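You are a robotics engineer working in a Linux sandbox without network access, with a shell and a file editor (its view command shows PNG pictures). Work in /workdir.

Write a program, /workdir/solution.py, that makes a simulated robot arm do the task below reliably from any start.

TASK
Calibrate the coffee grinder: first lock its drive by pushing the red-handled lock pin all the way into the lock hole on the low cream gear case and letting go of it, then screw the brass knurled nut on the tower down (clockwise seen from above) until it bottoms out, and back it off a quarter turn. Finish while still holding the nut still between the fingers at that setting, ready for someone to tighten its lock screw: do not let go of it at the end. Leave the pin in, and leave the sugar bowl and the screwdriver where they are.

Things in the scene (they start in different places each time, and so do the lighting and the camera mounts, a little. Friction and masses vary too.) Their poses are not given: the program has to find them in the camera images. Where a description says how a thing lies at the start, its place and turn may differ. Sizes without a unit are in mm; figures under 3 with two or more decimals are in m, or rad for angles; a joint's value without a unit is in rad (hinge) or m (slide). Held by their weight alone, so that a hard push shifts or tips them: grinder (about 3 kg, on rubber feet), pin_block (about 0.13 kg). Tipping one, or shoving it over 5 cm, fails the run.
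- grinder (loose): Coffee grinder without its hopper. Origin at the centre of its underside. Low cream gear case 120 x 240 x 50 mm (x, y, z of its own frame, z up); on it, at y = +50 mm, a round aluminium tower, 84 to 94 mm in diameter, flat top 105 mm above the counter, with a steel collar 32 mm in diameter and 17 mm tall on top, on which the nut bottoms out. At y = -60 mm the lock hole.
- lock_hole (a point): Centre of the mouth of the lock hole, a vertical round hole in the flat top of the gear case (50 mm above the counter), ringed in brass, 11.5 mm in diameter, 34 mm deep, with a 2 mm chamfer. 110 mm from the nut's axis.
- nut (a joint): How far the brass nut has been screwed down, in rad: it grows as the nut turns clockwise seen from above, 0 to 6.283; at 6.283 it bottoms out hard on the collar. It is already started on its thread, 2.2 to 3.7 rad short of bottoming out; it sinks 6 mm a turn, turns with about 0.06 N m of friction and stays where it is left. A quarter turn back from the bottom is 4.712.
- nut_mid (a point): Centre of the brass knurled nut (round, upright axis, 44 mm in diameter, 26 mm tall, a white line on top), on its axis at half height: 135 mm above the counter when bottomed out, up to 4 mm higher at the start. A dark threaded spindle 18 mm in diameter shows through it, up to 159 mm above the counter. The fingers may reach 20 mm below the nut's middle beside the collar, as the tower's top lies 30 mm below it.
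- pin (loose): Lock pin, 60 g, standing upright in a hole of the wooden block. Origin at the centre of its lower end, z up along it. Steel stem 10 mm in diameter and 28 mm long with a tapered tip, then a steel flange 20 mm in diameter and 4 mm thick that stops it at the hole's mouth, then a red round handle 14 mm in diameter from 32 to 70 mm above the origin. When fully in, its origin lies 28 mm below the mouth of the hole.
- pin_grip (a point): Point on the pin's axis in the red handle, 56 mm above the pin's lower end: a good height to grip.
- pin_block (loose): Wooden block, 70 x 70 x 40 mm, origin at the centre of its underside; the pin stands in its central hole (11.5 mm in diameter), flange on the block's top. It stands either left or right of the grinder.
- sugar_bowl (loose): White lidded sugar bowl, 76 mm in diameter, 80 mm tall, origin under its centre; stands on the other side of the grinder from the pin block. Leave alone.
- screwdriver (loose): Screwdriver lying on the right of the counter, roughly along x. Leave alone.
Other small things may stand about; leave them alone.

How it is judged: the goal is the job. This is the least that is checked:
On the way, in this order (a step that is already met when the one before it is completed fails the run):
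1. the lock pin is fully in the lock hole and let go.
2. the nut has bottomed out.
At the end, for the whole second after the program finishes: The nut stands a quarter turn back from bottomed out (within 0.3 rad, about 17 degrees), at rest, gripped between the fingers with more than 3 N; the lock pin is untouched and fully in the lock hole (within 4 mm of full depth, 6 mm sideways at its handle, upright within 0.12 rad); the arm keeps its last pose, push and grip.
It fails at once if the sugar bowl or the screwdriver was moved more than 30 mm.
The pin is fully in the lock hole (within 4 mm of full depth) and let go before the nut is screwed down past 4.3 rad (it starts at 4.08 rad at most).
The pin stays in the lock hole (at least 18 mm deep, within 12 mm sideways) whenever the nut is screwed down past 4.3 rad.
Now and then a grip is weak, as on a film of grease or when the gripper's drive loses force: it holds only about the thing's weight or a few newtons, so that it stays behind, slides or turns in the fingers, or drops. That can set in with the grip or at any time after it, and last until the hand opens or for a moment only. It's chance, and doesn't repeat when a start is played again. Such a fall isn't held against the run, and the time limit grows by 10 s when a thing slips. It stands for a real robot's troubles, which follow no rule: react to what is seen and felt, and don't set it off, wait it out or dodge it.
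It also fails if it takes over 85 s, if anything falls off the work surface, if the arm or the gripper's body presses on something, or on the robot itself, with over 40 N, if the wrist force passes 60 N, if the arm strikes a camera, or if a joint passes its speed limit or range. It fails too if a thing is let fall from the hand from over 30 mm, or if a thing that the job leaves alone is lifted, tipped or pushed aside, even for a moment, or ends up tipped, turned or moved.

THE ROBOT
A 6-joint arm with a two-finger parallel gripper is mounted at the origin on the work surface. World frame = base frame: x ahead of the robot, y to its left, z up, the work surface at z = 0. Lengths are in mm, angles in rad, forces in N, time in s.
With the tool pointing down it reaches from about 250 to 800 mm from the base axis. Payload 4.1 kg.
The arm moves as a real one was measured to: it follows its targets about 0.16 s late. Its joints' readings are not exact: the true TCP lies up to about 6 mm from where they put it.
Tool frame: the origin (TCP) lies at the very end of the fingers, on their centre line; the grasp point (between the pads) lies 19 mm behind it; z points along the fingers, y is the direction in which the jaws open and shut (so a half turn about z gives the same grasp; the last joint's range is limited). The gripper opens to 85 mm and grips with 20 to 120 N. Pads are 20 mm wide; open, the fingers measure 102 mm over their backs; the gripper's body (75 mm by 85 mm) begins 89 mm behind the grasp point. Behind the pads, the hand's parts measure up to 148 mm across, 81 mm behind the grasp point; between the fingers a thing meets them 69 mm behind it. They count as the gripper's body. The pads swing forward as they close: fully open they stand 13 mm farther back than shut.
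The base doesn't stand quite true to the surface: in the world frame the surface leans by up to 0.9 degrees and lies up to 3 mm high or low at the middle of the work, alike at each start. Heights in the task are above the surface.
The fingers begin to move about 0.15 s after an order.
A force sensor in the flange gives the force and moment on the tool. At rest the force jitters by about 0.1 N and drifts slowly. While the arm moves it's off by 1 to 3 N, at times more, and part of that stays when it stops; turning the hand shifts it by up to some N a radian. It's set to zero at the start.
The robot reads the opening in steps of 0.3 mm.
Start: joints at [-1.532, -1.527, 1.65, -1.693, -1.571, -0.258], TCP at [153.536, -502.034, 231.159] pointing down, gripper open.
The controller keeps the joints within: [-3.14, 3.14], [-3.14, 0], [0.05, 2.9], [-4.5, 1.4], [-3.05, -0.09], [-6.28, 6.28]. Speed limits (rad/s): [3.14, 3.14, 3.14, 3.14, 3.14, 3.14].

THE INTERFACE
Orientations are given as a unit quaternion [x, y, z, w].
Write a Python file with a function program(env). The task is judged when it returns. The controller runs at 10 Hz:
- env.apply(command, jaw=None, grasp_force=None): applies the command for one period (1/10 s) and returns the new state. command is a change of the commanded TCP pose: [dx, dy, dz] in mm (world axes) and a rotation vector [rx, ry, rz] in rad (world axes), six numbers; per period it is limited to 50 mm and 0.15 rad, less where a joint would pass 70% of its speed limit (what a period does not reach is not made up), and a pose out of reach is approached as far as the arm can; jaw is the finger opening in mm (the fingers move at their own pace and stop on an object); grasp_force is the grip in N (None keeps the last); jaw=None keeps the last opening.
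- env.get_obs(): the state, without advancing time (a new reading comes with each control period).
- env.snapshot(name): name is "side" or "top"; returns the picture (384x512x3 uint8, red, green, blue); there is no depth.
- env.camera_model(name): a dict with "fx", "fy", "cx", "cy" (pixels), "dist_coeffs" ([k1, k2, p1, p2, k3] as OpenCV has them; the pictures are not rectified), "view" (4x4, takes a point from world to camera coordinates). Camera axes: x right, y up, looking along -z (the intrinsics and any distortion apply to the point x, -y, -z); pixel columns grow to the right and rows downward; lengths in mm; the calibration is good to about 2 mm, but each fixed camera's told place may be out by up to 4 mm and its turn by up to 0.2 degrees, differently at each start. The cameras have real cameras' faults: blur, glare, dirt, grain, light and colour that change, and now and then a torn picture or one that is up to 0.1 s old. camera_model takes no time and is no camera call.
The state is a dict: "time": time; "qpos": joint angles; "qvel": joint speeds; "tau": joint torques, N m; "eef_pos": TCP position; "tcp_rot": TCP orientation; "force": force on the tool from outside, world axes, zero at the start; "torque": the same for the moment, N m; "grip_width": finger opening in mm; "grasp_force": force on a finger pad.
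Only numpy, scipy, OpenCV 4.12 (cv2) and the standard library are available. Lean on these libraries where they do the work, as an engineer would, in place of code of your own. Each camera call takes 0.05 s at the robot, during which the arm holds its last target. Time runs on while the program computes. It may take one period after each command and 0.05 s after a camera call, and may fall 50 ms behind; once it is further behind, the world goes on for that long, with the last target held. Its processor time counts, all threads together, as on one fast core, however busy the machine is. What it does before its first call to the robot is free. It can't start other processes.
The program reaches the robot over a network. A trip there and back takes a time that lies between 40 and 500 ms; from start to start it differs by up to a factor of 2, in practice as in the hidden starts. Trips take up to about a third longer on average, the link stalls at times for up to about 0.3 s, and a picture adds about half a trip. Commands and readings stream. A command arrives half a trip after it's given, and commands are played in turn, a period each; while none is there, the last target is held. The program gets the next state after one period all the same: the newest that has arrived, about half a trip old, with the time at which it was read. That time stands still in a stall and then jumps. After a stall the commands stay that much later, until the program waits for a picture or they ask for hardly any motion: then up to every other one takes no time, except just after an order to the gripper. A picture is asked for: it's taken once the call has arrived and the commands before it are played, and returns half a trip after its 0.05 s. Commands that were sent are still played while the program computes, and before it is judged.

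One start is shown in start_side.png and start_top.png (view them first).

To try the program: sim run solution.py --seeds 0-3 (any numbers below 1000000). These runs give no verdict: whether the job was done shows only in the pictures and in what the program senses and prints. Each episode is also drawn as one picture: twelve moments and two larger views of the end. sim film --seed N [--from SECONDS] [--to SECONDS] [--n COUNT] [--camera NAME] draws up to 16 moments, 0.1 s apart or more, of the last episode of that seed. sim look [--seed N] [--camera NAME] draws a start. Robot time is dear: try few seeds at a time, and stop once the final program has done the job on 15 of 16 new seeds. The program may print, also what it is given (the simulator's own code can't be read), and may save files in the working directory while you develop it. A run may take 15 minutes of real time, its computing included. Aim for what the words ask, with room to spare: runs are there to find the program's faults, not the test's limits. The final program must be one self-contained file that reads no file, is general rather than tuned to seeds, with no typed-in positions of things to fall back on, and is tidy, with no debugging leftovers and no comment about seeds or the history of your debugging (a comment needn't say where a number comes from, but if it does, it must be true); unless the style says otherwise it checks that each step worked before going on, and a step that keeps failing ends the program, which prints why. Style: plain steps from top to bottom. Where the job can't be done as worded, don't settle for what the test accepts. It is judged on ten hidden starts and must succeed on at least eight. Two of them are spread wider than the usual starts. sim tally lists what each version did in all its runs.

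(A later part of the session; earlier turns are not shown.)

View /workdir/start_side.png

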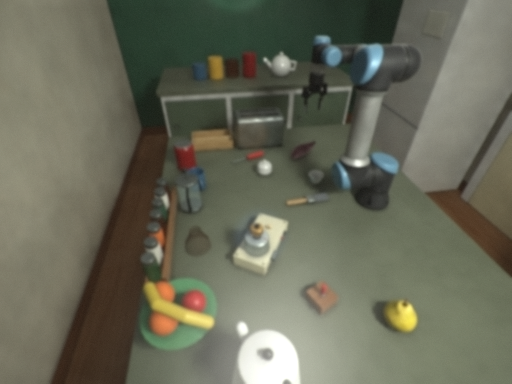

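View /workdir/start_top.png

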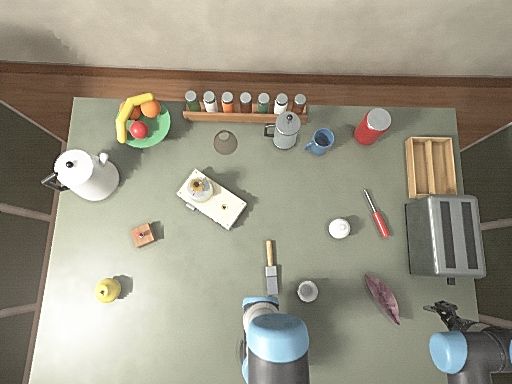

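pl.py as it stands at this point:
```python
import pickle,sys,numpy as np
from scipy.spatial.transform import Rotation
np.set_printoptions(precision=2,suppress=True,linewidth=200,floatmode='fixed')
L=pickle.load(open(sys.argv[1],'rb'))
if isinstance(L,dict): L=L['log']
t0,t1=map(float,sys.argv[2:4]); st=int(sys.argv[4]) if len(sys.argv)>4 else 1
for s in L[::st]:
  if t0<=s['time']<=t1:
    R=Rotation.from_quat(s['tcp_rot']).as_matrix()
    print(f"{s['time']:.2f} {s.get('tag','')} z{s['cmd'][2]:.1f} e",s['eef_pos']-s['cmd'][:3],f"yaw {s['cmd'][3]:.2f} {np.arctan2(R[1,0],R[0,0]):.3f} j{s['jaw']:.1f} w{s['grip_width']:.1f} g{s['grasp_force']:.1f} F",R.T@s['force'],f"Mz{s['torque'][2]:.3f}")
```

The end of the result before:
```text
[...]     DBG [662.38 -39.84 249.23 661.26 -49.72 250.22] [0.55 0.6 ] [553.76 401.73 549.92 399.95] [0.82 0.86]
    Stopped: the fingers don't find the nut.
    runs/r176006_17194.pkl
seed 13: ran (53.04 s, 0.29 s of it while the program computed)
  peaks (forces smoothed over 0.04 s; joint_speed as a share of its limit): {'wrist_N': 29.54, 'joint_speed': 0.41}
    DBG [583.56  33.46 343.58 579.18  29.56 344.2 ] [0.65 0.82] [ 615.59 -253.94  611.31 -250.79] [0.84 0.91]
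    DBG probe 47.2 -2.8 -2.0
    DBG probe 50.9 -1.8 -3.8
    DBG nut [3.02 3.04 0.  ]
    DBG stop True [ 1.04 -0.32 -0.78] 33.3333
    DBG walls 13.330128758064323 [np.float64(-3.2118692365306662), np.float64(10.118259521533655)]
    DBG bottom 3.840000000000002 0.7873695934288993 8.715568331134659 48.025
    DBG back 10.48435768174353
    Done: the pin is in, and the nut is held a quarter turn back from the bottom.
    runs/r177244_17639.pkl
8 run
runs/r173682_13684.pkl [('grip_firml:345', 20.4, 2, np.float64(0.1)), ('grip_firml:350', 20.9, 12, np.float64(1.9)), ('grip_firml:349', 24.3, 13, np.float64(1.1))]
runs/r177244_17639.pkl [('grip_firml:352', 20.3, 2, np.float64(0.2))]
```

```bash
cd /workdir; python3 -c "
import pickle,cv2,numpy as np
d=pickle.load(open('runs/r176006_17194.pkl','rb'))
cv2.imwrite('m.png',np.hstack([cv2.resize(np.uint8(np.median(d[n],0))[90:300,150:370],None,fx=4,fy=4,interpolation=2) for n in('top','side')])[...,::-1])"
python3 pl.py runs/r175803_16491.pkl 21 26 | cut -c1-140;python3 pl.py runs/r175803_16491.pkl 45 58 3| cut -c1-140
```

View /workdir/m.png

```text
21.02 take_pin:375 z60.0 e [ 0.01 -0.01 -0.00] yaw -0.15 -0.159 j38.0 w37.9 g0.0 F [-5.91  2.06 -0.21] Mz-0.112
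21.15 grip_firml:349 z60.0 e [ 0.01  0.00 -0.00] yaw -0.15 -0.152 j38.0 w37.9 g0.0 F [-5.57  2.15  0.09] Mz-0.118
21.23 grip_firml:349 z60.0 e [ 0.00 -0.01 -0.01] yaw -0.15 -0.151 j38.0 w37.9 g0.0 F [-5.47  2.16 -0.13] Mz-0.117
21.35 grip_firml:349 z60.0 e [ 0.01 -0.01 -0.03] yaw -0.15 -0.151 j38.0 w37.9 g0.0 F [-5.71  2.16 -0.02] Mz-0.112
21.42 grip_firml:350 z60.0 e [ 0.02  0.00 -0.00] yaw -0.15 -0.151 j20.0 w37.9 g0.0 F [-5.47  2.08  0.09] Mz-0.102
21.55 grip_firml:351 z60.0 e [0.02 0.01 0.01] yaw -0.15 -0.151 j20.0 w37.9 g0.0 F [-5.27  2.01 -0.03] Mz-0.106
21.64 grip_firml:352 z60.0 e [ 0.01 -0.00  0.00] yaw -0.15 -0.151 j0.0 w37.9 g0.0 F [-5.53  2.15 -0.20] Mz-0.123
21.75 grip_firml:352 z60.0 e [0.02 0.01 0.02] yaw -0.15 -0.151 j0.0 w24.7 g0.0 F [-5.51  2.26 -0.31] Mz-0.108
21.85 grip_firml:352 z60.0 e [ 0.01 -0.01 -0.01] yaw -0.15 -0.151 j0.0 w20.1 g0.0 F [-5.45  2.09 -0.14] Mz-0.103
21.95 grip_firml:352 z60.0 e [0.05 0.04 0.08] yaw -0.15 -0.151 j0.0 w12.2 g23.2 F [-5.60  1.94 -0.87] Mz-0.114
22.02 grip_firml:352 z60.0 e [0.03 0.06 0.10] yaw -0.15 -0.151 j0.0 w12.2 g23.2 F [-6.05  2.04 -0.96] Mz-0.106
22.15 grip_firml:356 z58.7 e [0.03 0.06 1.37] yaw -0.15 -0.151 j0.0 w12.2 g23.2 F [-5.67  2.15 -0.93] Mz-0.122
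22.22 grip_firml:357 z58.7 e [0.03 0.06 1.37] yaw -0.15 -0.151 j0.0 w12.2 g23.2 F [-5.64  1.64 -0.70] Mz-0.110
22.33 grip_firml:357 z58.7 e [0.06 0.08 1.14] yaw -0.15 -0.151 j0.0 w12.7 g15.4 F [-6.51  1.83 -1.82] Mz-0.134
22.43 grip_firml:357 z58.7 e [0.09 0.08 0.54] yaw -0.15 -0.151 j0.0 w12.7 g15.6 F [-5.66  1.92 -1.55] Mz-0.123
22.54 grip_firml:357 z58.7 e [0.09 0.08 0.26] yaw -0.15 -0.151 j0.0 w12.7 g15.7 F [-6.01  1.73 -1.69] Mz-0.129
22.65 grip_firml:357 z58.7 e [0.11 0.08 0.20] yaw -0.15 -0.151 j0.0 w12.7 g15.8 F [-5.81  1.73 -1.46] Mz-0.133
22.74 grip_firml:357 z58.7 e [0.11 0.07 0.19] yaw -0.15 -0.151 j0.0 w12.7 g15.8 F [-5.91  1.67 -1.31] Mz-0.131
22.84 grip_firml:357 z58.7 e [0.12 0.09 0.18] yaw -0.15 -0.151 j0.0 w12.7 g15.8 F [-5.90  1.67 -1.65] Mz-0.127
22.95 grip_firml:357 z58.7 e [0.10 0.06 0.16] yaw -0.15 -0.151 j0.0 w12.7 g15.8 F [-6.06  1.79 -1.58] Mz-0.129
23.04 grip_firml:357 z58.7 e [0.11 0.08 0.19] yaw -0.15 -0.151 j0.0 w12.7 g15.8 F [-5.88  1.83 -1.56] Mz-0.126
23.13 grip_firml:357 z58.7 e [0.12 0.08 0.19] yaw -0.15 -0.151 j0.0 w12.7 g15.7 F [-5.90  1.77 -1.57] Mz-0.123
23.25 grip_firml:357 z58.7 e [0.10 0.10 0.19] yaw -0.15 -0.151 j0.0 w12.7 g15.6 F [-5.98  1.85 -1.50] Mz-0.131
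23.32 grip_firml:357 z58.7 e [0.11 0.08 0.17] yaw -0.15 -0.151 j0.0 w12.7 g15.6 F [-5.99  1.90 -1.44] Mz-0.132
23.43 grip_firml:360 z58.7 e [0.09 0.08 0.17] yaw -0.15 -0.151 j38.0 w12.7 g15.6 F [-6.16  1.88 -1.51] Mz-0.131
23.55 grip_firml:360 z58.7 e [0.11 0.09 0.17] yaw -0.15 -0.151 j38.0 w12.7 g15.6 F [-5.96  1.97 -1.63] Mz-0.143
23.64 grip_firml:360 z58.7 e [0.13 0.09 0.19] yaw -0.15 -0.151 j38.0 w12.7 g15.6 F [-5.98  1.77 -1.71] Mz-0.137
23.75 grip_firml:360 z58.7 e [0.01 0.00 0.02] yaw -0.15 -0.151 j38.0 w26.3 g0.0 F [-5.98  2.05  0.32] Mz-0.132
23.84 grip_firml:360 z58.7 e [0.02 0.00 0.00] yaw -0.15 -0.151 j38.0 w37.7 g0.0 F [-6.20  1.53  0.27] Mz-0.123
23.94 grip_firml:361 z58.9 e [ 0.03  0.00 -0.20] yaw -0.15 -0.151 j38.0 w37.9 g0.0 F [-5.81  2.02  0.25] Mz-0.115
24.03 grip_firml:361 z59.4 e [ 0.01 -0.00 -0.65] yaw -0.15 -0.151 j38.0 w37.9 g0.0 F [-6.19  1.92  0.11] Mz-0.125
24.15 grip_firml:361 z59.8 e [ 0.01 -0.00 -1.02] yaw -0.15 -0.151 j38.0 w37.9 g0.0 F [-6.18  1.87  0.37] Mz-0.127
24.25 grip_firml:361 z60.0 e [ 0.01 -0.02 -1.01] yaw -0.15 -0.151 j38.0 w37.9 g0.0 F [-5.95  2.12  0.38] Mz-0.117
24.34 grip_firml:362 z60.0 e [ 0.00 -0.01 -0.69] yaw -0.15 -0.151 j38.0 w37.9 g0.0 F [-5.45  1.98 -0.01] Mz-0.097
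24.45 grip_firml:349 z60.0 e [ 0.02  0.01 -0.28] yaw -0.15 -0.151 j38.0 w37.9 g0.0 F [-5.83  2.42  0.49] Mz-0.117
24.55 grip_firml:349 z60.0 e [ 0.02  0.00 -0.10] yaw -0.15 -0.151 j38.0 w37.9 g0.0 F [-5.76  2.25  0.42] Mz-0.114
24.64 grip_firml:349 z60.0 e [ 0.02 -0.01 -0.04] yaw -0.15 -0.151 j38.0 w37.9 g0.0 F [-5.73  2.33  0.25] Mz-0.104
24.71 grip_firml:350 z60.0 e [ 0.01 -0.00 -0.00] yaw -0.15 -0.151 j20.0 w37.9 g0.0 F [-5.62  2.29  0.07] Mz-0.104
24.85 grip_firml:351 z60.0 e [0.01 0.01 0.00] yaw -0.15 -0.151 j20.0 w37.9 g0.0 F [-5.53  2.29  0.62] Mz-0.113
24.95 grip_firml:352 z60.0 e [ 0.01  0.01 -0.00] yaw -0.15 -0.151 j0.0 w37.9 g0.0 F [-5.69  2.33  0.27] Mz-0.105
25.05 grip_firml:352 z60.0 e [ 0.02 -0.01 -0.01] yaw -0.15 -0.151 j0.0 w25.7 g0.0 F [-5.54  2.10  0.32] Mz-0.108
25.13 grip_firml:352 z60.0 e [ 0.01 -0.01  0.00] yaw -0.15 -0.151 j0.0 w20.1 g0.0 F [-5.39  2.06  0.19] Mz-0.114
25.24 grip_firml:352 z60.0 e [0.10 0.08 0.15] yaw -0.15 -0.151 j0.0 w12.2 g22.9 F [-6.08  1.92 -0.48] Mz-0.129
25.32 grip_firml:352 z60.0 e [0.06 0.07 0.12] yaw -0.15 -0.151 j0.0 w12.2 g23.0 F [-6.04  2.13 -1.21] Mz-0.117
25.44 grip_firml:356 z58.7 e [0.05 0.09 1.42] yaw -0.15 -0.151 j0.0 w12.2 g23.0 F [-5.83  2.13 -0.92] Mz-0.120
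25.55 grip_firml:357 z58.7 e [0.08 0.08 1.42] yaw -0.15 -0.151 j0.0 w12.2 g23.0 F [-5.92  2.10 -1.00] Mz-0.122
25.64 grip_firml:357 z58.7 e [0.15 0.12 1.30] yaw -0.15 -0.151 j0.0 w12.2 g23.5 F [-7.09  3.13 -6.62] Mz-0.127
25.75 calibrate:490 z60.9 e [ 0.37  0.28 -1.00] yaw -0.15 -0.151 j0.0 w12.2 g23.9 F [ -7.79   3.93 -12.32] Mz-0.129
25.85 calibrate:490 z65.3 e [ 0.47  0.32 -5.40] yaw -0.15 -0.151 j0.0 w12.2 g24.0 F [ -8.03   4.20 -13.21] Mz-0.122
25.92 calibrate:490 z71.8 e [  0.39   0.28 -11.85] yaw -0.15 -0.151 j0.0 w12.2 g23.5 F [-6.36  3.05 -7.32] Mz-0.118
45.15 calibrate:504 z124.0 e [-0.09 -0.00  4.25] yaw 0.85 0.849 j66.0 w66.1 g0.0 F [-8.24 -2.05  0.07] Mz-0.282
45.43 grip_firml:349 z124.0 e [ 0.01 -0.01  0.14] yaw 0.85 0.849 j66.0 w66.1 g0.0 F [-8.64 -1.80 -0.07] Mz-0.280
45.75 grip_firml:350 z124.0 e [ 0.02 -0.01  0.01] yaw 0.85 0.849 j50.0 w66.1 g0.0 F [-8.42 -1.92 -0.43] Mz-0.283
46.01 grip_firml:352 z124.0 e [ 0.01 -0.01 -0.02] yaw 0.85 0.849 j0.0 w63.7 g0.0 F [-8.88 -1.76 -0.71] Mz-0.263
46.35 grip_firml:352 z124.0 e [ 0.07 -0.01  0.24] yaw 0.85 0.849 j0.0 w42.8 g20.7 F [-9.20 -2.48 -3.05] Mz-0.286
46.64 grip_firml:357 z122.7 e [0.08 0.01 1.56] yaw 0.85 0.849 j0.0 w42.8 g20.7 F [-9.37 -2.25 -3.01] Mz-0.292
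46.94 screw_down:441 z122.7 e [0.25 0.00 1.29] yaw 0.85 0.849 j0.0 w42.8 g21.5 F [-12.96  -4.88 -12.97] Mz-0.288
47.25 turn_nut:430 z122.7 e [0.25 0.01 1.30] yaw 0.79 0.849 j0.0 w42.8 g21.6 F [-13.24  -5.10 -13.41] Mz-0.285
47.55 turn_nut:430 z122.5 e [ 0.26 -0.00  1.44] yaw 0.61 0.801 j0.0 w42.8 g21.6 F [-13.71  -5.32 -13.85] Mz-0.231
47.83 turn_nut:430 z122.3 e [ 0.26 -0.02  1.47] yaw 0.43 0.647 j0.0 w42.8 g21.6 F [-12.20  -3.30 -13.02] Mz-0.190
47.93 turn_nut:430 z122.1 e [ 0.27 -0.02  1.57] yaw 0.25 0.582 j0.0 w42.8 g21.6 F [-13.79  -1.97 -13.55] Mz-0.182
48.44 turn_nut:430 z122.0 e [ 0.27 -0.04  1.50] yaw 0.07 0.333 j0.0 w42.8 g21.6 F [-13.04  -0.50 -13.63] Mz-0.155
48.74 turn_nut:430 z121.8 e [ 0.28 -0.07  1.53] yaw -0.11 0.162 j0.0 w42.8 g21.6 F [-13.24   0.95 -14.00] Mz-0.126
49.04 turn_nut:430 z121.6 e [ 0.27 -0.10  1.52] yaw -0.29 -0.018 j0.0 w42.8 g21.6 F [-11.52   2.44 -13.24] Mz-0.074
49.34 turn_nut:430 z121.5 e [ 0.27 -0.10  1.53] yaw -0.47 -0.198 j0.0 w42.8 g21.6 F [ -9.53   4.41 -13.64] Mz-0.054
49.63 turn_nut:430 z121.3 e [ 0.25 -0.13  1.54] yaw -0.65 -0.373 j0.0 w42.8 g21.6 F [ -9.07   5.53 -13.33] Mz-0.020
49.95 turn_nut:430 z121.1 e [ 0.22 -0.14  1.49] yaw -0.83 -0.563 j0.0 w42.8 g21.6 F [ -7.17   6.93 -13.85] Mz0.028
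50.25 turn_nut:430 z120.9 e [ 0.19 -0.17  1.51] yaw -1.01 -0.743 j0.0 w42.8 g21.7 F [ -5.85   6.65 -14.34] Mz0.022
50.55 turn_nut:430 z120.8 e [ 0.18 -0.17  1.50] yaw -1.19 -0.923 j0.0 w42.8 g21.7 F [ -3.53   6.86 -15.12] Mz0.050
50.83 turn_nut:430 z120.6 e [ 0.16 -0.15  1.52] yaw -1.37 -1.088 j0.0 w42.8 g21.7 F [ -2.35   7.60 -14.35] Mz0.051
51.12 turn_nut:430 z120.4 e [ 0.13 -0.15  1.51] yaw -1.55 -1.268 j0.0 w42.8 g21.7 F [ -0.76   7.11 -14.49] Mz0.077
51.45 turn_nut:430 z120.3 e [ 0.13 -0.10  1.48] yaw -1.73 -1.462 j0.0 w42.8 g21.6 F [  2.15   5.28 -14.53] Mz0.907
51.74 screw_down:448 z120.3 e [ 0.15 -0.40  1.02] yaw -1.73 -1.637 j0.0 w42.8 g21.6 F [  7.16   2.24 -10.96] Mz0.968
52.05 screw_down:448 z120.3 e [ 0.13 -0.24  0.81] yaw -1.73 -1.726 j0.0 w42.8 g21.7 F [ 4.58  2.27 -9.10] Mz0.839
52.33 screw_down:449 z120.3 e [ 0.12 -0.27  0.77] yaw -1.73 -1.730 j0.0 w42.8 g21.7 F [ 5.05  1.89 -8.92] Mz0.964
52.64 turn_nut:430 z120.4 e [ 0.14 -0.26  0.62] yaw -1.53 -1.721 j0.0 w42.8 g21.7 F [ 4.49  2.13 -9.50] Mz0.714
52.93 turn_nut:430 z120.6 e [ 0.16 -0.23  0.55] yaw -1.33 -1.565 j0.0 w42.8 g21.6 F [ 2.91  3.14 -9.01] Mz-0.086
53.21 turn_nut:430 z120.8 e [ 0.18 -0.24  0.53] yaw -1.13 -1.382 j0.0 w42.8 g21.6 F [ 3.04  3.09 -9.03] Mz-0.108
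53.55 turn_nut:430 z121.0 e [ 0.22 -0.24  0.55] yaw -0.93 -1.153 j0.0 w42.8 g21.6 F [-0.10  4.65 -9.35] Mz-0.088
53.85 turn_nut:430 z121.2 e [ 0.25 -0.19  0.58] yaw -0.72 -0.951 j0.0 w42.8 g21.6 F [-1.37  4.86 -7.23] Mz-0.112
54.15 turn_nut:430 z121.4 e [ 0.26 -0.17  0.56] yaw -0.52 -0.750 j0.0 w42.8 g21.6 F [-3.16  4.88 -8.14] Mz-0.120
54.45 turn_nut:430 z121.6 e [ 0.28 -0.13  0.56] yaw -0.32 -0.549 j0.0 w42.8 g21.5 F [-4.51  4.05 -8.18] Mz-0.147
54.74 turn_nut:430 z121.8 e [ 0.28 -0.08  0.57] yaw -0.12 -0.353 j0.0 w42.8 g21.5 F [-6.03  4.01 -7.85] Mz-0.154
55.03 back_off:462 z121.8 e [ 0.28 -0.04  0.74] yaw -0.12 -0.164 j0.0 w42.8 g21.5 F [-7.54  3.13 -7.72] Mz-0.203
55.35 calibrate:520 z123.1 e [ 0.28 -0.01 -0.52] yaw -0.12 -0.122 j0.0 w42.8 g21.5 F [-7.43  2.91 -7.44] Mz-0.183
55.65 calibrate:521 z123.1 e [ 0.11 -0.02 -0.30] yaw -0.12 -0.121 j0.0 w42.8 g20.8 F [-3.71  2.30  1.71] Mz-0.168
55.94 calibrate:521 z123.1 e [ 0.09 -0.04 -0.24] yaw -0.12 -0.121 j0.0 w42.8 g20.7 F [-2.86  1.89  3.89] Mz-0.175
```

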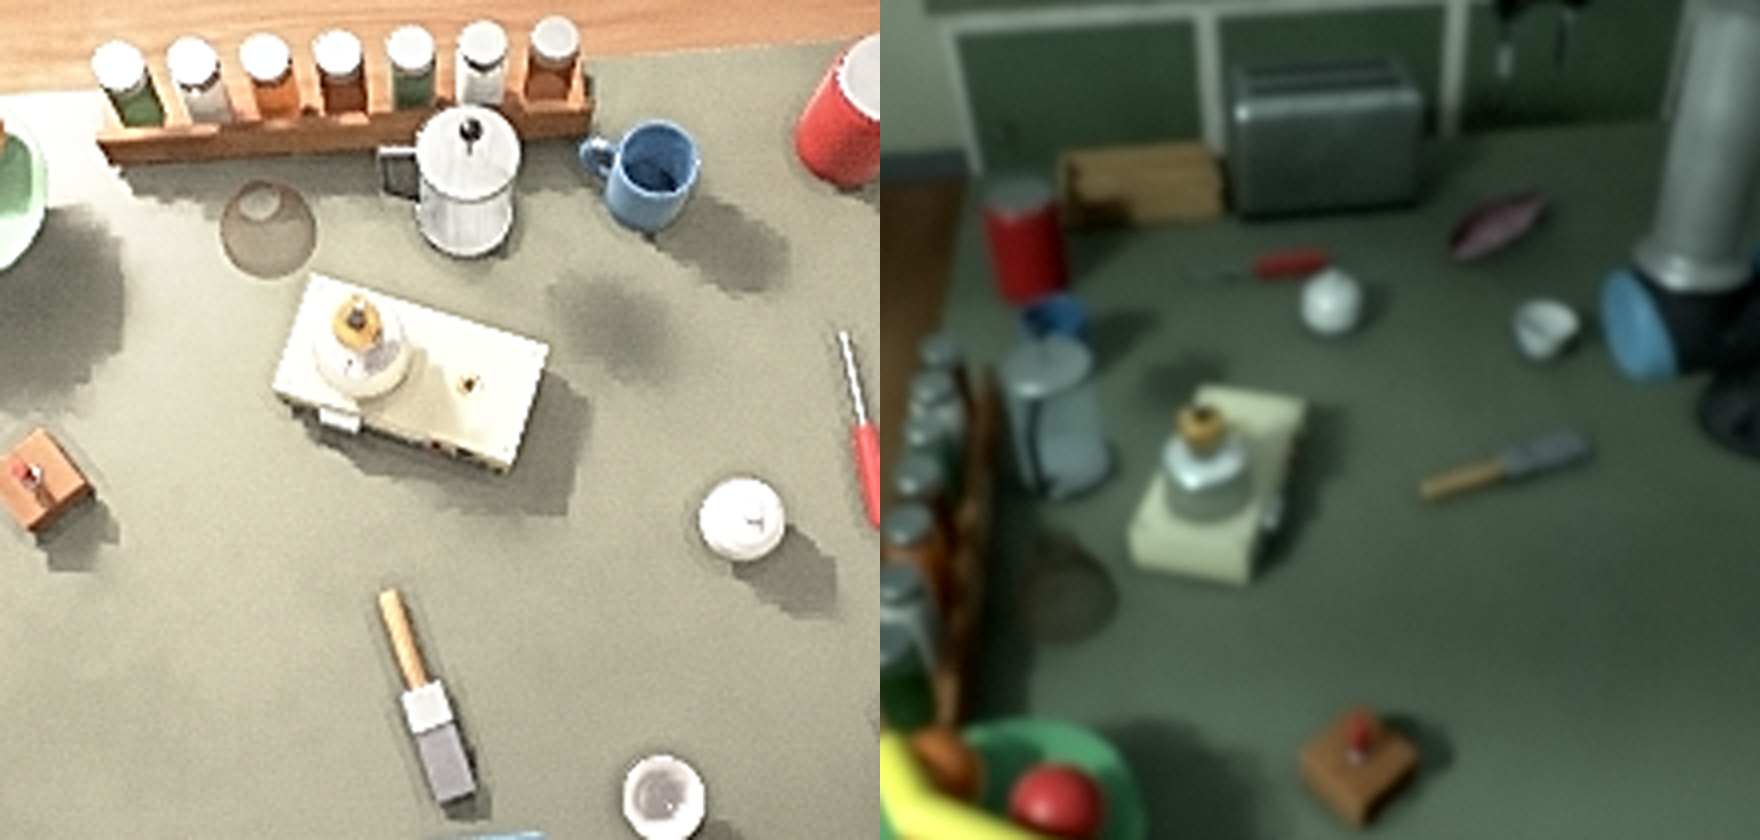

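```bash
cd /workdir; cat > solution.py <<'E'
"""Locks the coffee grinder's drive with its pin, screws the nut down and backs it off a quarter turn.

The cameras place things to within some millimetres; the rest is done by touch.
Lengths are in mm, angles in rad, forces in N.
"""
import cv2
import numpy as np
from scipy.spatial.transform import Rotation

NUT_WIDTH, HANDLE_WIDTH, STEM_LENGTH, PITCH = 44.0, 14.0, 28.0, 6.0
CASE_HEIGHT = 50.0
NUT_Z = 124.0               # TCP height for gripping the nut
PIN_Z = 60.0                # for gripping the pin in its block
SEATED_Z = PIN_Z + 10       # with the pin fully in the gear case, which is 10 higher than the block
HOVER = STEM_LENGTH + 16    # the careful way down begins this far above the seat
TRAVEL_Z = 245.0
NUT_OPENING, PIN_OPENING = 66.0, 38.0
GRIP = 20.0                 # light enough for the pads to slide on the bottomed nut and leave the grinder be
PRESS = 7.0                 # push that counts as firm contact
LEAN = 13.0                 # push on a gripped thing, which shows whether the grip holds
STIFFNESS = 10.0            # N/mm, of the hand leaning on what it grips
PAD_STIFFNESS = 6.0         # N/mm, of one finger against the nut
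TWIST_STIFFNESS = 22.0      # N m/rad, of the grip on the nut
PICK_TILT = np.radians(35)  # of the hand that picks up a fallen pin
LYING_SLOPE = np.radians(4.5)   # of a pin that rests on its flange and the end of its handle
SEARCH = [(4.5, 0), (-4.5, 0), (0, 4.5), (0, -4.5), (0, 0)]     # where to try after missing the lock hole
TRIES = 5
UP = np.array([0.0, 0.0, 1.0])


class Failure(Exception):
    """A step that keeps failing."""


def at(xy, z):
    return np.array([xy[0], xy[1], z], float)


def turned(points, yaw):
    """The points turned about the vertical."""
    c, s = np.cos(yaw), np.sin(yaw)
    return np.asarray(points, float) @ np.array([[c, s, 0], [-s, c, 0], [0, 0, 1]])


def placed(points, pose):
    """Points of a thing's own frame in the world, for its pose (x, y, yaw)."""
    return turned(points, pose[2]) + at(pose, 0)


def wrapped(angle):
    return (angle + np.pi) % (2 * np.pi) - np.pi


# ---------------------------------------------------------------- shapes
# A shape is a list of convex parts: (painting layer, corner points, look).
# The look is (brightness, red over green, green over blue) against the counter.
def disc(radius, z, y=0.0):
    a = np.linspace(0, 2 * np.pi, 20, endpoint=False)
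    return np.c_[radius * np.cos(a), y + radius * np.sin(a), np.full(20, z)]


def cylinder(radius, z0, z1, y=0.0):
    return np.r_[disc(radius, z0, y), disc(radius, z1, y)]


def box(half_x, half_y, z0, z1, side_look, top_look):
    corners = [(half_x, half_y), (-half_x, half_y), (-half_x, -half_y), (half_x, -half_y)]
    sides = [(0, np.array([(*c, z) for c in (corners[i - 1], corners[i]) for z in (z0, z1)], float), side_look)
             for i in range(4)]
    return sides + [(1, np.array([(*c, z1) for c in corners], float), top_look)]


def lying_pin(level):
    """The pin lying at that height, origin under the middle of its handle, tip towards +x."""
    return [(0, cylinder(radius, x0, x1)[:, ::-1] + (level + 9) * UP, look)
            for radius, x0, x1, look in [(7, -19, 19, (1, 1, 0)), (10, 19, 23, (1, 0, 0)), (5, 23, 51, (1, 0, 0))]]


GRINDER = box(60, 120, 3, CASE_HEIGHT, (0.6, 0, 0), (1, 0, 0)) + [
    (2, disc(10, 50, -60), (0.7, 0, 0.5)),          # brass ring
    (3, disc(6, 50, -60), (-0.3, 0, 0.5)),          # lock hole
    (4, cylinder(47, 50, 78, 50), (0.3, 0, -0.2)),  # tower
    (5, cylinder(42, 78, 105, 50), (0.3, 0, -0.2)),
    (6, disc(42, 105, 50), (0.4, 0, -0.2)),
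    (7, cylinder(22, 124, 150, 50), (0, 0, 1)),     # nut
    (8, cylinder(9, 150, 159, 50), (-0.5, 0, 0.3))]  # spindle
BLOCK = box(35, 35, 0, 40, (0, 0.9, 1), (0, 1, 1)) + [
    (2, cylinder(10, 40, 44), (0, 0.3, 0.3)),       # the pin's flange
    (3, cylinder(7, 44, 82), (0, 1.8, 0))]          # the pin's handle

# ---------------------------------------------------------------- vision
WORK_CENTRE, WORK_HALF_SIZE = (520, 50), (260, 550)     # the part of the counter that is searched
CELL = 5.0                              # mm, of the maps that are searched
BLUR = {"top": 0.6, "side": 1.4}        # pixels
FAINT = 0.03                            # contrast (of the logarithm) below this counts for little
FOUND = 0.35                            # least correlation for a thing to count as seen


class View:
    """A camera and the median of a few of its pictures."""

    def __init__(self, env, name, count):
        self.name = name
        self.model = env.camera_model(name)
        self.eye = np.linalg.inv(self.model["view"])[:3, 3]
        self.picture = np.median([env.snapshot(name) for _ in range(count)], axis=0).astype(np.float32)
        log = np.log(self.picture + 10)
        self.features = np.dstack([log.mean(axis=2), log[..., 0] - log[..., 1], log[..., 1] - log[..., 2]])

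    def project(self, points):
        m = self.model
        p = points @ m["view"][:3, :3].T + m["view"][:3, 3]
        x, y = p[..., 0] / -p[..., 2], p[..., 1] / p[..., 2]
        k1, k2, p1, p2, k3 = m["dist_coeffs"]
        r2 = x * x + y * y
        radial = 1 + r2 * (k1 + r2 * (k2 + r2 * k3))
        u = x * radial + 2 * p1 * x * y + p2 * (r2 + 2 * x * x)
        v = y * radial + 2 * p2 * x * y + p1 * (r2 + 2 * y * y)
        return np.stack([m["fx"] * u + m["cx"], m["fy"] * v + m["cy"]], axis=-1)

    def plane_pixels(self, centre, half_size, z):
        """Pixel of each cell of a level map at height z; rows run along x, columns along y."""
        xs, ys = (c + CELL * np.arange(-round(h / CELL), round(h / CELL) + 1) for c, h in zip(centre, half_size))
        x, y = np.meshgrid(xs, ys, indexing="ij")
        return self.project(np.dstack([x, y, np.full_like(x, z)])).astype(np.float32)

    def window(self, shape, pose, margin):
        """First pixel and size (columns, rows) of the picture's part that shows the shape."""
        pixels = self.project(placed(np.vstack([part[1] for part in shape]), pose))
        first = np.floor(pixels.min(axis=0) - margin).astype(int)
        return first, np.ceil(pixels.max(axis=0) + margin).astype(int) - first

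    def render(self, shape, pose, first, size, fine=4):
        """How much of each pixel of the window each part covers: rows x columns x parts."""
        parts = [placed(part[1], pose) for part in shape]
        nearness = [part.mean(axis=0) @ (self.eye - at(pose, 0)) for part in parts]
        labels = np.full((size[1] * fine, size[0] * fine), 255, np.uint8)
        for i in sorted(range(len(shape)), key=lambda i: (shape[i][0], nearness[i])):
            pixels = (self.project(parts[i]) - first + 0.5) * fine - 0.5
            cv2.fillConvexPoly(labels, cv2.convexHull(np.round(pixels * 16).astype(np.int32)), i, shift=4)
        cover = np.dstack([cv2.resize(cv2.compare(labels, i, cv2.CMP_EQ), tuple(size), interpolation=cv2.INTER_AREA)
                           for i in range(len(shape))])
        return cv2.GaussianBlur(cover.astype(np.float32) / 255, (0, 0), BLUR[self.name])


def take_views(env):
    return [View(env, "top", 3), View(env, "side", 2)]


def correlate(view, shape, channels, centre, half_size, yaws):
    """How well the shape's look matches the view at each yaw and each map cell about `centre`, -1 to 1."""
    points = np.vstack([part[1] for part in shape])
    radius, z = CELL * round(np.hypot(*points[:, :2].T).max() / CELL) + 50, points[:, 2].mean()
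    looks = np.float32([part[2] for part in shape])
    seen = cv2.remap(view.features, view.plane_pixels(centre, np.add(half_size, radius), z), None,
                     cv2.INTER_LINEAR, borderMode=cv2.BORDER_REPLICATE)
    pixels = view.plane_pixels(centre, (radius, radius), z)
    rim = cv2.getStructuringElement(cv2.MORPH_ELLIPSE, (9, 9))
    scores = []
    for yaw in yaws:
        first, size = view.window(shape, (*centre, yaw), 5)
        cover = view.render(shape, (*centre, yaw), first, size, fine=2)
        look, inside = (cv2.remap(image, pixels - np.float32(first), None, cv2.INTER_LINEAR)
                        for image in (cover @ looks, cover.sum(axis=2)))
        mask = cv2.dilate(np.float32(inside > 0.5 * inside.max()), rim)
        mask /= mask.sum()
        score = 0
        for c in channels:
            template = look[..., c] - (look[..., c] * mask).sum()
            template *= mask / np.sqrt((template ** 2 * mask).sum())
            mean, square, match = (cv2.matchTemplate(a, b, cv2.TM_CCORR) for a, b in
                                   ((seen[..., c], mask), (seen[..., c] ** 2, mask), (seen[..., c], template)))
            score += match / np.sqrt(np.maximum(square - mean ** 2, 0) + FAINT ** 2)
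        scores.append(score / len(channels))
    return np.array(scores)


def peaks(views, shape, channels, centre, half_size, yaws, count):
    """The distinct poses about `centre` that suit all views best, each with its score in each view."""
    scores = np.array([correlate(view, shape, channels, centre, half_size, yaws) for view in views])
    total = scores.sum(axis=0)
    found = []
    for _ in range(count):
        k, i, j = np.unravel_index(total.argmax(), total.shape)
        offset = CELL * (np.array([i, j]) - np.array(total.shape[1:]) // 2)
        found.append((np.array([*(centre + offset), yaws[k]]), scores[:, k, i, j]))
        total[:, max(i - 8, 0):i + 9, max(j - 8, 0):j + 9] = -len(views)
    return found


def search(views, shape, channels, turn):
    """The shape's best pose on the counter, for yaws up to `turn` degrees, and its score in each view.

    A thing looks different from place to place, so the likely places are each examined again."""
    yaws = np.radians(np.arange(0, turn, 15))
    found = [peaks(views, shape, channels, pose[:2], (40, 40), yaws, 1)[0]
             for pose, _ in peaks(views, shape, channels, WORK_CENTRE, WORK_HALF_SIZE, yaws, 4)]
    pose, _ = max(found, key=lambda peak: peak[1].sum())
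    return peaks(views, shape, channels, pose[:2], (15, 15), pose[2] + np.radians(np.arange(-12, 13, 3)), 1)[0]


def refine(view, shape, pose):
    """Fits the shape's pose to one picture, with each part in a colour of its own and shadows discounted."""
    pose = np.array(pose, float)
    first, size = view.window(shape, pose, 8)
    near = cv2.dilate(np.uint8(view.render(shape, pose, first, size).sum(axis=2) > 0.5), np.ones((9, 9))) > 0
    seen = cv2.getRectSubPix(view.picture, tuple(size), tuple(first + (size - 1) / 2))[near]
    rows, columns = np.nonzero(near)
    counter = np.c_[np.ones(len(rows)), rows / size[1] - 0.5, columns / size[0] - 0.5]
    weight = np.ones(len(rows))
    steps = np.array([1.0, 1.0, 0.015])
    for _ in range(12):
        cover = view.render(shape, pose, first, size)[near]
        basis = np.c_[cover, counter * (1 - cover.sum(axis=1, keepdims=True))]
        weighted = basis.T * weight
        colours = np.linalg.solve(weighted @ basis + 1e-3 * np.eye(basis.shape[1]), weighted @ seen)
        error = seen - basis @ colours
        squares = (error ** 2).mean(axis=1)
        weight = 1 / (1 + squares / (6 * np.median(squares) + 6))
        contrast = colours[:len(shape)] - colours[len(shape)]
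        slopes = np.array([(view.render(shape, pose + d, first, size)[near] - cover) @ contrast
                           for d in np.diag(steps)])
        normal = np.einsum("inc,jnc,n->ij", slopes, slopes, weight) + 1e-3 * np.eye(3)
        change = np.linalg.solve(normal, np.einsum("inc,nc,n->i", slopes, error, weight))
        pose += steps * np.clip(1.5 * change, -4, 4)
    return pose


def locate(env):
    """The views, the grinder's pose (x, y, yaw) and the pin's place, with the cameras' error alike in both."""
    for _ in range(TRIES):
        views = take_views(env)
        grinder, grinder_score = search(views, GRINDER, [0, 2], 360)
        block, block_score = search(views, BLOCK, [1, 2], 90)
        if min(grinder_score.mean(), block_score.mean()) > FOUND:
            break
    else:
        raise Failure("the grinder or the pin block can't be made out in the pictures")

    # A view counts less where the thing is hard to make out in it, and the top one is the sharper.
    grinders = np.array([refine(view, GRINDER, grinder) for view in views])
    blocks = np.array([refine(view, BLOCK, block) for view in views])
    trust, block_trust = np.clip([grinder_score, block_score], 0.01, 0.45) ** 4
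    sharpness = np.array([4, 1])
    place = np.average(grinders[:, :2], axis=0, weights=trust)
    yaw = np.average(grinders[:, 2], weights=trust * sharpness)
    camera_errors = (grinders[:, :2] - place) * (trust / trust.max())[:, None]
    pin = np.average(blocks[:, :2] - camera_errors, axis=0, weights=block_trust * sharpness)
    print("DBG", grinders.ravel() * [1, 1, 57.3, 1, 1, 57.3], grinder_score, blocks[:, :2].ravel(), block_score)
    return views, np.array([*place, yaw]), pin


def find_fallen_pin(env, first_views, grinder):
    """Looks at what has changed since the first views. Returns the lying pin's pose and level, or None."""
    views = take_views(env)
    for view, first in zip(views, first_views):
        change = view.features - first.features
        change -= cv2.blur(change, (41, 41))
        view.features = np.dstack([np.abs(change).sum(axis=2), np.maximum(change[..., 1:], 0)])
    best, best_score = None, FOUND
    for level in (0.0, CASE_HEIGHT):
        pose, score = search(views, lying_pin(level), [0, 1], 360)
        x, y, _ = turned(at(pose - grinder, 0), -grinder[2])
        print("DBG fallen", level, pose, score, x, y)
        on_case = abs(x) < 60 and abs(y) < 120
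        if on_case == (level > 0) and score.mean() > best_score:
            in_hole = on_case and np.hypot(x, y + 60) < 18
            best, best_score = None if in_hole else (pose, level), score.mean()
    return best


# ---------------------------------------------------------------- the arm
class Arm:
    """`target`, `yaw` and `tilt` are the commanded pose. The jaw axis is always level; at tilt 0 the fingers
    point down, and a positive tilt swings them towards the yaw's direction."""

    def __init__(self, env):
        self.env = env
        self.state = env.get_obs()
        self.target = np.array(self.state["eef_pos"], float)
        self.yaw = self.tilt = 0.0
        self.yaw = self.yaw_reached()

    def rotation(self):
        return Rotation.from_euler("ZXY", [self.yaw, np.pi, self.tilt])

    def yaw_reached(self):
        x, y, _ = Rotation.from_quat(self.state["tcp_rot"]).apply([0, 1, 0])
        return self.yaw + wrapped(np.arctan2(x, -y) - self.yaw)

    def jaw_axis(self):
        return turned([0, -1, 0], self.yaw)

    def step(self, shift=(0, 0, 0), turn=0.0, swing=0.0, jaw=None):
        before = self.rotation()
        self.target, self.yaw, self.tilt = self.target + shift, self.yaw + turn, self.tilt + swing
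        command = np.r_[shift, (self.rotation() * before.inv()).as_rotvec()]
        self.state = self.env.apply(command, jaw=jaw, grasp_force=GRIP)

    def mean(self, key, periods=3):
        """Stands still and averages a reading."""
        readings = []
        for _ in range(periods):
            self.step()
            readings.append(self.state[key])
        return np.mean(readings, axis=0)

    def wait_for(self, done, periods=20):
        """Stands still until `done()`, for so many periods at most, and says whether it came about."""
        for _ in range(periods):
            if done():
                return True
            self.step()
        return done()

    def arrived(self):
        angle = (Rotation.from_quat(self.state["tcp_rot"]) * self.rotation().inv()).magnitude()
        return np.linalg.norm(self.state["eef_pos"] - self.target) < 2.5 and angle < 0.02

    def settle(self):
        if not self.wait_for(self.arrived, 30):
            raise Failure(f"the arm doesn't reach {self.target.round()}")
        self.step()

    def move(self, goal, yaw=None, tilt=None, speed=400.0, jaw=None):
        """Sends a straight move with gentle ends. The arm arrives a little later."""
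        shift = goal - self.target
        turn = 0.0 if yaw is None else yaw - self.yaw
        swing = 0.0 if tilt is None else tilt - self.tilt
        seconds = max(np.linalg.norm(shift) / speed, abs(turn) / 1.4 + abs(swing) / 1.0)
        periods = int(np.ceil(10 * seconds)) + 3
        shares = np.minimum(np.minimum(np.arange(1, periods + 1), np.arange(periods, 0, -1)), 4)
        for share in shares / shares.sum():
            self.step(shift * share, turn * share, swing * share, jaw)

    def travel(self, goal, yaw=None, tilt=None, jaw=None):
        """Goes up, across and down to the goal."""
        if self.target[2] < TRAVEL_Z - 1:
            self.move(at(self.target, TRAVEL_Z))
        self.move(at(goal, TRAVEL_Z), yaw, tilt, jaw=jaw)
        self.move(goal, speed=250)
        self.settle()

    def open(self, width):
        self.step(jaw=width)
        if not self.wait_for(lambda: self.state["grip_width"] > width - 4):
            raise Failure("the fingers don't open")

    def grip(self, width):
        """Closes on a thing of that width, and says whether it is held."""
        self.step(jaw=0)
        self.wait_for(lambda: self.state["grasp_force"] > 0.8 * GRIP or self.state["grip_width"] < width - 6, 15)
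        self.step()
        return self.holds(width)

    def has(self, width):
        """Says whether a thing of that width is between the closed fingers, however weakly gripped."""
        return abs(self.state["grip_width"] - width) < 4.5

    def holds(self, width):
        return self.has(width) and self.state["grasp_force"] > 0.5 * GRIP

    def press_down(self, lowest):
        """Goes down to that height at most, giving way sideways, and says whether something stopped the hand.

        The target never leads the arm by more than 2.5 mm, which bounds the push however late the readings
        come. Ends early if the fingers shut on nothing."""
        free = self.mean("force")
        stopped = arrived = 0
        while stopped < 5 and arrived < 3 and self.state["grip_width"] > 5:
            position, push = self.state["eef_pos"], self.state["force"] - free
            shift = np.zeros(3)
            if np.hypot(*push[:2]) > 2:
                shift[:2] = 0.5 * (position + push / STIFFNESS - self.target)[:2]
            if push[2] > PRESS:
                stopped += 1
            else:
                stopped = 0
                arrived += self.target[2] < lowest + 0.01 and position[2] < lowest + 1.5
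                shift[2] = min(max(-0.8, position[2] - 2.5 - self.target[2], lowest - self.target[2]), 0)
            self.step(shift)
        return stopped > 0


# ---------------------------------------------------------------- gripping and feeling
def centre_on_nut(arm):
    """Closes slowly until a pad meets the nut, and moves along the jaw axis to centre the hand on it."""
    free = arm.state["force"]
    for jaw in np.arange(NUT_OPENING, 25, -1.0):
        arm.step(jaw=jaw)
        if arm.state["grasp_force"] > 0.7:
            break
        if arm.state["grasp_force"] < 0.1:
            free = 0.7 * free + 0.3 * arm.state["force"]
    if arm.state["grasp_force"] <= 0.7 or arm.state["grip_width"] < NUT_WIDTH - 4:
        raise Failure("the fingers don't find the nut")
    push = (arm.state["force"] - free) @ arm.jaw_axis()
    offset = np.sign(push) * max(arm.state["grip_width"] - NUT_WIDTH, 0) / 2 + push / PAD_STIFFNESS
    print("DBG probe %.1f %.1f %.1f" % (arm.state["grip_width"], push, offset))
    arm.step(offset * arm.jaw_axis(), jaw=NUT_OPENING)
    arm.open(NUT_OPENING)


def grip_firmly(arm, width, opening):
    """Grips a thing that can't sink and leans on it: a weak grip slides instead, and is taken anew.

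    Returns the force read without contact, or None if there is nothing between the fingers."""
    start = arm.target
    for _ in range(TRIES):
        free = arm.mean("force")
        arm.step(jaw=width + 6)
        arm.step()
        if arm.grip(width):
            arm.step(-LEAN / STIFFNESS * UP)
            if arm.wait_for(lambda: (arm.state["force"] - free)[2] > PRESS, 12):
                return free
        present = arm.has(width)
        arm.open(opening)
        if not present:
            return None
        print("The grip is weak: gripping again.")
        arm.move(start)
        arm.settle()
    raise Failure("the grip stays weak")


def feels_walls(arm):
    """Says whether the held pin meets a wall to either side."""
    middle, axis = arm.target, arm.jaw_axis()
    pushes = []
    for side in (1, -1):
        arm.step(middle + 2.5 * side * axis - arm.target)
        arm.wait_for(lambda: side * (arm.state["eef_pos"] - middle) @ axis > 1.2, 12)
        arm.step()
        pushes.append(arm.mean("force", 2) @ axis)
    arm.step(middle - arm.target)
    print("DBG walls", pushes[1] - pushes[0])
    return pushes[1] - pushes[0] > 5


# ---------------------------------------------------------------- the pin
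def take_standing_pin(arm, pin, yaw):
    """Draws the pin from its block. A first pinch across centres it on the pads."""
    arm.travel(at(pin, PIN_Z), yaw - np.pi / 2, 0.0, jaw=PIN_OPENING)
    arm.grip(HANDLE_WIDTH)
    arm.open(PIN_OPENING)
    arm.move(arm.target, yaw)
    arm.settle()
    if grip_firmly(arm, HANDLE_WIDTH, PIN_OPENING) is None:
        raise Failure("the pin isn't in its block, and can't be seen elsewhere")
    arm.move(arm.target + 35 * UP, speed=100)


def take_lying_pin(arm, pose, level):
    """Picks up the fallen pin by its handle, with the hand tilted so that it can swing the pin upright."""
    arm.travel(at(placed([2, 0, 0], pose), level + 26), wrapped(pose[2]), PICK_TILT, jaw=PIN_OPENING)
    if not arm.press_down(level - 8):
        raise Failure("the fingers don't find the surface under the fallen pin")
    arm.move(at(arm.target, arm.state["eef_pos"][2] + 2))
    arm.settle()
    for _ in range(TRIES):
        arm.grip(HANDLE_WIDTH)
        arm.mean("force", 4)
        if arm.holds(HANDLE_WIDTH):
            break
        arm.open(PIN_OPENING)
    arm.move(arm.target + 20 * UP, speed=100)


def let_go_in_hole(arm):
    """Lets go of the pin if it is felt to be in a hole, and says whether it did."""
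    arm.step(3.5 * UP)
    if not feels_walls(arm):
        return False
    arm.move(arm.target - 1.5 * UP)
    arm.settle()
    arm.open(PIN_OPENING)
    return True


def insert_pin(arm, seat, grinder_yaw):
    """Pushes the pin down until the TCP is at `seat`, and lets go. Says whether it was felt to be fully in."""
    for offset in SEARCH:
        stopped = arm.press_down(seat[2] - 9)
        deep = arm.state["eef_pos"][2] < seat[2] + STEM_LENGTH / 2
        print("DBG stop", stopped, arm.state["eef_pos"] - seat, arm.state["time"])
        if not (stopped and arm.holds(HANDLE_WIDTH)):
            arm.open(PIN_OPENING)
            return False
        if let_go_in_hole(arm):
            return deep
        print("The pin missed the hole: trying beside it.")
        arm.move(at(seat + turned([*offset, 0], grinder_yaw), arm.target[2] + 2))
        arm.settle()
    raise Failure("the pin doesn't find the lock hole")


def confirm_pin(arm, hole, yaw):
    """Says whether the pin stands fully in the lock hole, by gripping it anew and leaning on it."""
    if np.hypot(*(arm.target - hole)[:2]) > 10 or abs(arm.tilt) > 0.1:
        arm.travel(at(hole, SEATED_Z + 20), yaw, 0.0, jaw=PIN_OPENING)
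    arm.move(at(arm.target, np.clip(arm.target[2], SEATED_Z, SEATED_Z + 20)), speed=100)
    arm.settle()
    if arm.press_down(SEATED_Z) or grip_firmly(arm, HANDLE_WIDTH, PIN_OPENING) is None:
        return False
    if let_go_in_hole(arm):
        return True
    arm.open(PIN_OPENING)
    return False


# ---------------------------------------------------------------- the nut
def turn_nut(arm, turn):
    """One period of turning (anticlockwise is positive), following the thread up or down."""
    arm.step(UP * PITCH * turn / (2 * np.pi), turn)


def still_leaning(arm, free):
    """A grip that weakens, even for a moment, lets the push on the nut go."""
    return arm.holds(NUT_WIDTH) and (arm.state["force"] - free)[2] > 0.4 * LEAN


def screw_down(arm, free):
    """Turns clockwise until the torque jumps, then takes the strain out of the grip. False if the grip slipped."""
    torques = [arm.mean("torque")[2]]
    start = arm.yaw
    while arm.state["torque"][2] < np.median(torques[-10:]) + 0.25:
        if not still_leaning(arm, free) or start - arm.yaw > 4.4:
            return False
        torques.append(arm.state["torque"][2])
        turn_nut(arm, -0.06 if arm.yaw_reached() - arm.yaw < 0.4 else 0.0)
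    arm.settle()
    strain = arm.mean("torque")[2] - np.median(torques[-10:])
    print("DBG bottom", start - arm.yaw, strain, (arm.state["force"] - free)[2], arm.state["time"])
    if strain < 0.2:
        return False
    push = (arm.state["force"] - free)[2]
    turn_nut(arm, strain / TWIST_STIFFNESS)
    arm.step()
    arm.step(-(LEAN - push) / STIFFNESS * UP)       # the pads' slide at the bottom eases the lean
    arm.mean("force", 4)
    return True


def back_off(arm, free):
    """Turns a quarter turn anticlockwise, and says whether the grip held all the way."""
    periods = 24
    for _ in range(periods):
        turn_nut(arm, np.pi / 2 / periods)
        if not still_leaning(arm, free):
            return False
    arm.settle()
    print("DBG back", (arm.state["force"] - free)[2])
    return still_leaning(arm, free)


# ---------------------------------------------------------------- the job
def calibrate(env):
    # 1. Find the grinder and the pin in the pictures.
    views, grinder, pin = locate(env)
    arm = Arm(env)
    out_of_view = arm.target
    yaw = wrapped(2 * grinder[2]) / 2       # jaws along the gear case
    nut_seen = placed([0, 50, 0], grinder)

    # 2. Feel for the nut from two sides. That gives the cameras' error against the arm.
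    arm.travel(at(nut_seen, NUT_Z), yaw - np.pi / 2, jaw=NUT_OPENING + 6)
    centre_on_nut(arm)
    arm.move(arm.target, yaw)
    arm.settle()
    centre_on_nut(arm)
    nut = at(arm.target, 0)
    correction = nut - nut_seen
    hole = nut + turned([0, -110, 0], grinder[2])
    print("DBG nut", correction)

    # 3. Put the pin in the lock hole. If it slips from the hand, look for it and take it from there.
    fallen = None
    for _ in range(TRIES):
        if fallen is None:
            take_standing_pin(arm, at(pin, 0) + correction, yaw)
            seat, seat_yaw, seat_tilt = at(hole, SEATED_Z), yaw, 0.0
        else:
            take_lying_pin(arm, fallen[0] + correction, fallen[1])
            seat = at(hole + turned([0, 2, 0], grinder[2]), SEATED_Z + 5)
            seat_yaw, seat_tilt = wrapped(grinder[2] - np.pi / 2), PICK_TILT - np.pi / 2 - LYING_SLOPE
        arm.move(at(arm.target, TRAVEL_Z))
        carried = arm.has(HANDLE_WIDTH)
        if carried:
            arm.travel(seat + HOVER * UP, seat_yaw, seat_tilt)
        if arm.has(HANDLE_WIDTH) and (insert_pin(arm, seat, grinder[2]) or confirm_pin(arm, hole, yaw)):
            break
        print("The pin slipped from the hand: looking for it.")
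        arm.travel(at(out_of_view, TRAVEL_Z), tilt=0.0)
        fallen = find_fallen_pin(env, views, grinder)
        if fallen is None and carried and confirm_pin(arm, hole, yaw):
            break
    else:
        raise Failure("the pin keeps slipping")

    # 4. Screw the nut down and back it off a quarter turn. After a slip, find the bottom again.
    arm.travel(at(nut, NUT_Z), yaw + 1.0, 0.0, jaw=NUT_OPENING)
    for _ in range(TRIES):
        free = grip_firmly(arm, NUT_WIDTH, NUT_OPENING)
        if free is None:
            raise Failure("the nut isn't between the fingers")
        if screw_down(arm, free) and back_off(arm, free):
            break
        print("The grip on the nut slipped: starting over.")
        arm.open(NUT_OPENING)
        arm.move(at(nut, NUT_Z), max(arm.yaw, -1.0))
        arm.settle()
    else:
        raise Failure("the grip on the nut keeps slipping")

    # 5. Stop leaning on the nut, and keep holding it.
    arm.step((arm.state["force"] - free)[2] / STIFFNESS * UP)
    for _ in range(TRIES):
        arm.mean("force", 6)
        if arm.holds(NUT_WIDTH):
            return
        arm.open(NUT_OPENING)
        arm.grip(NUT_WIDTH)
    raise Failure("the nut can't be held")


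def program(env):
    try:
        calibrate(env)
        print("Done: the pin is in, and the nut is held a quarter turn back from the bottom.")
    except Failure as reason:
        print(f"Stopped: {reason}.")
E
cat > tv.py <<'E'
import sys,time,glob,pickle
from solution import *
np.set_printoptions(precision=2,suppress=True,linewidth=200)
cv2.setNumThreads(1)
class E:
    def __init__(s,d): s.d=d;s.i={'top':0,'side':0}
    def camera_model(s,n): return s.d['cam'][n]
    def snapshot(s,n): s.i[n]+=1;return s.d[n][(s.i[n]-1)%len(s.d[n])]
if __name__=='__main__':
  for f in sys.argv[1:]:
    t=time.time(); locate(E(pickle.load(open(f,'rb')))); print('   ',f,round(time.time()-t,1))
  print(Rotation.from_euler("ZXY",[0.3,np.pi,0.5]).as_matrix())
E
python3 tv.py data/cap{0..11}.pkl runs/r176006_17194.pkl runs/r177244_17639.pkl
```

```text
DBG [527.6   28.31 326.27 524.61  27.5  327.74] [0.62 0.84] [ 590.24 -287.06  586.68 -288.7 ] [0.89 0.76]
    data/cap0.pkl 5.6
DBG [630.73 143.91  30.22 631.01 138.02  30.58] [0.5  0.71] [543.21 431.69 545.83 426.41] [0.84 0.85]
    data/cap1.pkl 4.9
DBG [535.72 -11.35 331.07 539.93  -7.03 332.28] [0.6  0.88] [518.12 436.23 520.96 441.42] [0.77 0.96]
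    data/cap2.pkl 4.2
DBG [586.23  28.35   5.63 586.59  28.03   5.51] [0.65 0.81] [ 590.6  -222.13  592.9  -213.29] [0.85 0.93]
    data/cap3.pkl 4.4
DBG [579.11  45.99 330.35 586.33  51.   331.84] [0.6  0.75] [ 547.59 -163.84  556.45 -158.02] [0.8  0.78]
    data/cap4.pkl 4.5
DBG [539.28 190.47 345.37 541.15 192.68 346.27] [0.54 0.62] [ 492.42 -191.12  497.84 -183.85] [0.87 0.93]
    data/cap5.pkl 4.5
DBG [640.72 138.76 351.33 643.97 143.5  351.13] [0.67 0.75] [423.08 442.97 428.84 443.87] [0.79 0.89]
    data/cap6.pkl 4.5
DBG [617.83  28.42 340.6  623.98  30.22 341.22] [0.63 0.76] [498.87 451.44 500.97 456.47] [0.74 0.88]
    data/cap7.pkl 4.5
DBG [502.98 136.58  19.66 503.92 133.61  19.7 ] [0.58 0.68] [ 563.31 -145.99  561.97 -144.98] [0.88 0.92]
    data/cap8.pkl 4.6
DBG [658.28  11.9   19.62 652.77  20.44  18.3 ] [0.49 0.85] [567.06 281.67 566.34 291.99] [0.6  0.93]
    data/cap9.pkl 5.0
DBG [584.08  29.09 334.7  586.83  34.09 336.09] [0.66 0.85] [ 540.9  -277.83  543.35 -261.95] [0.86 0.79]
    data/cap10.pkl 5.2
DBG [499.6  170.79 326.66 508.39 172.84 327.75] [0.15 0.8 ] [ 454.25 -366.64  466.31 -362.37] [0.58 0.76]
    data/cap11.pkl 5.2
DBG [633.95  34.55 337.89 636.93  33.   338.55] [0.55 0.68] [553.86 402.01 550.25 400.31] [0.83 0.87]
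    runs/r176006_17194.pkl 5.2
DBG [583.54  33.45 343.6  579.    29.83 344.07] [0.58 0.78] [ 615.37 -253.84  611.06 -250.69] [0.84 0.91]
    runs/r177244_17639.pkl 3.7
[[ 0.84  0.3   0.46]
 [ 0.26 -0.96  0.14]
 [ 0.48  0.   -0.88]]
```

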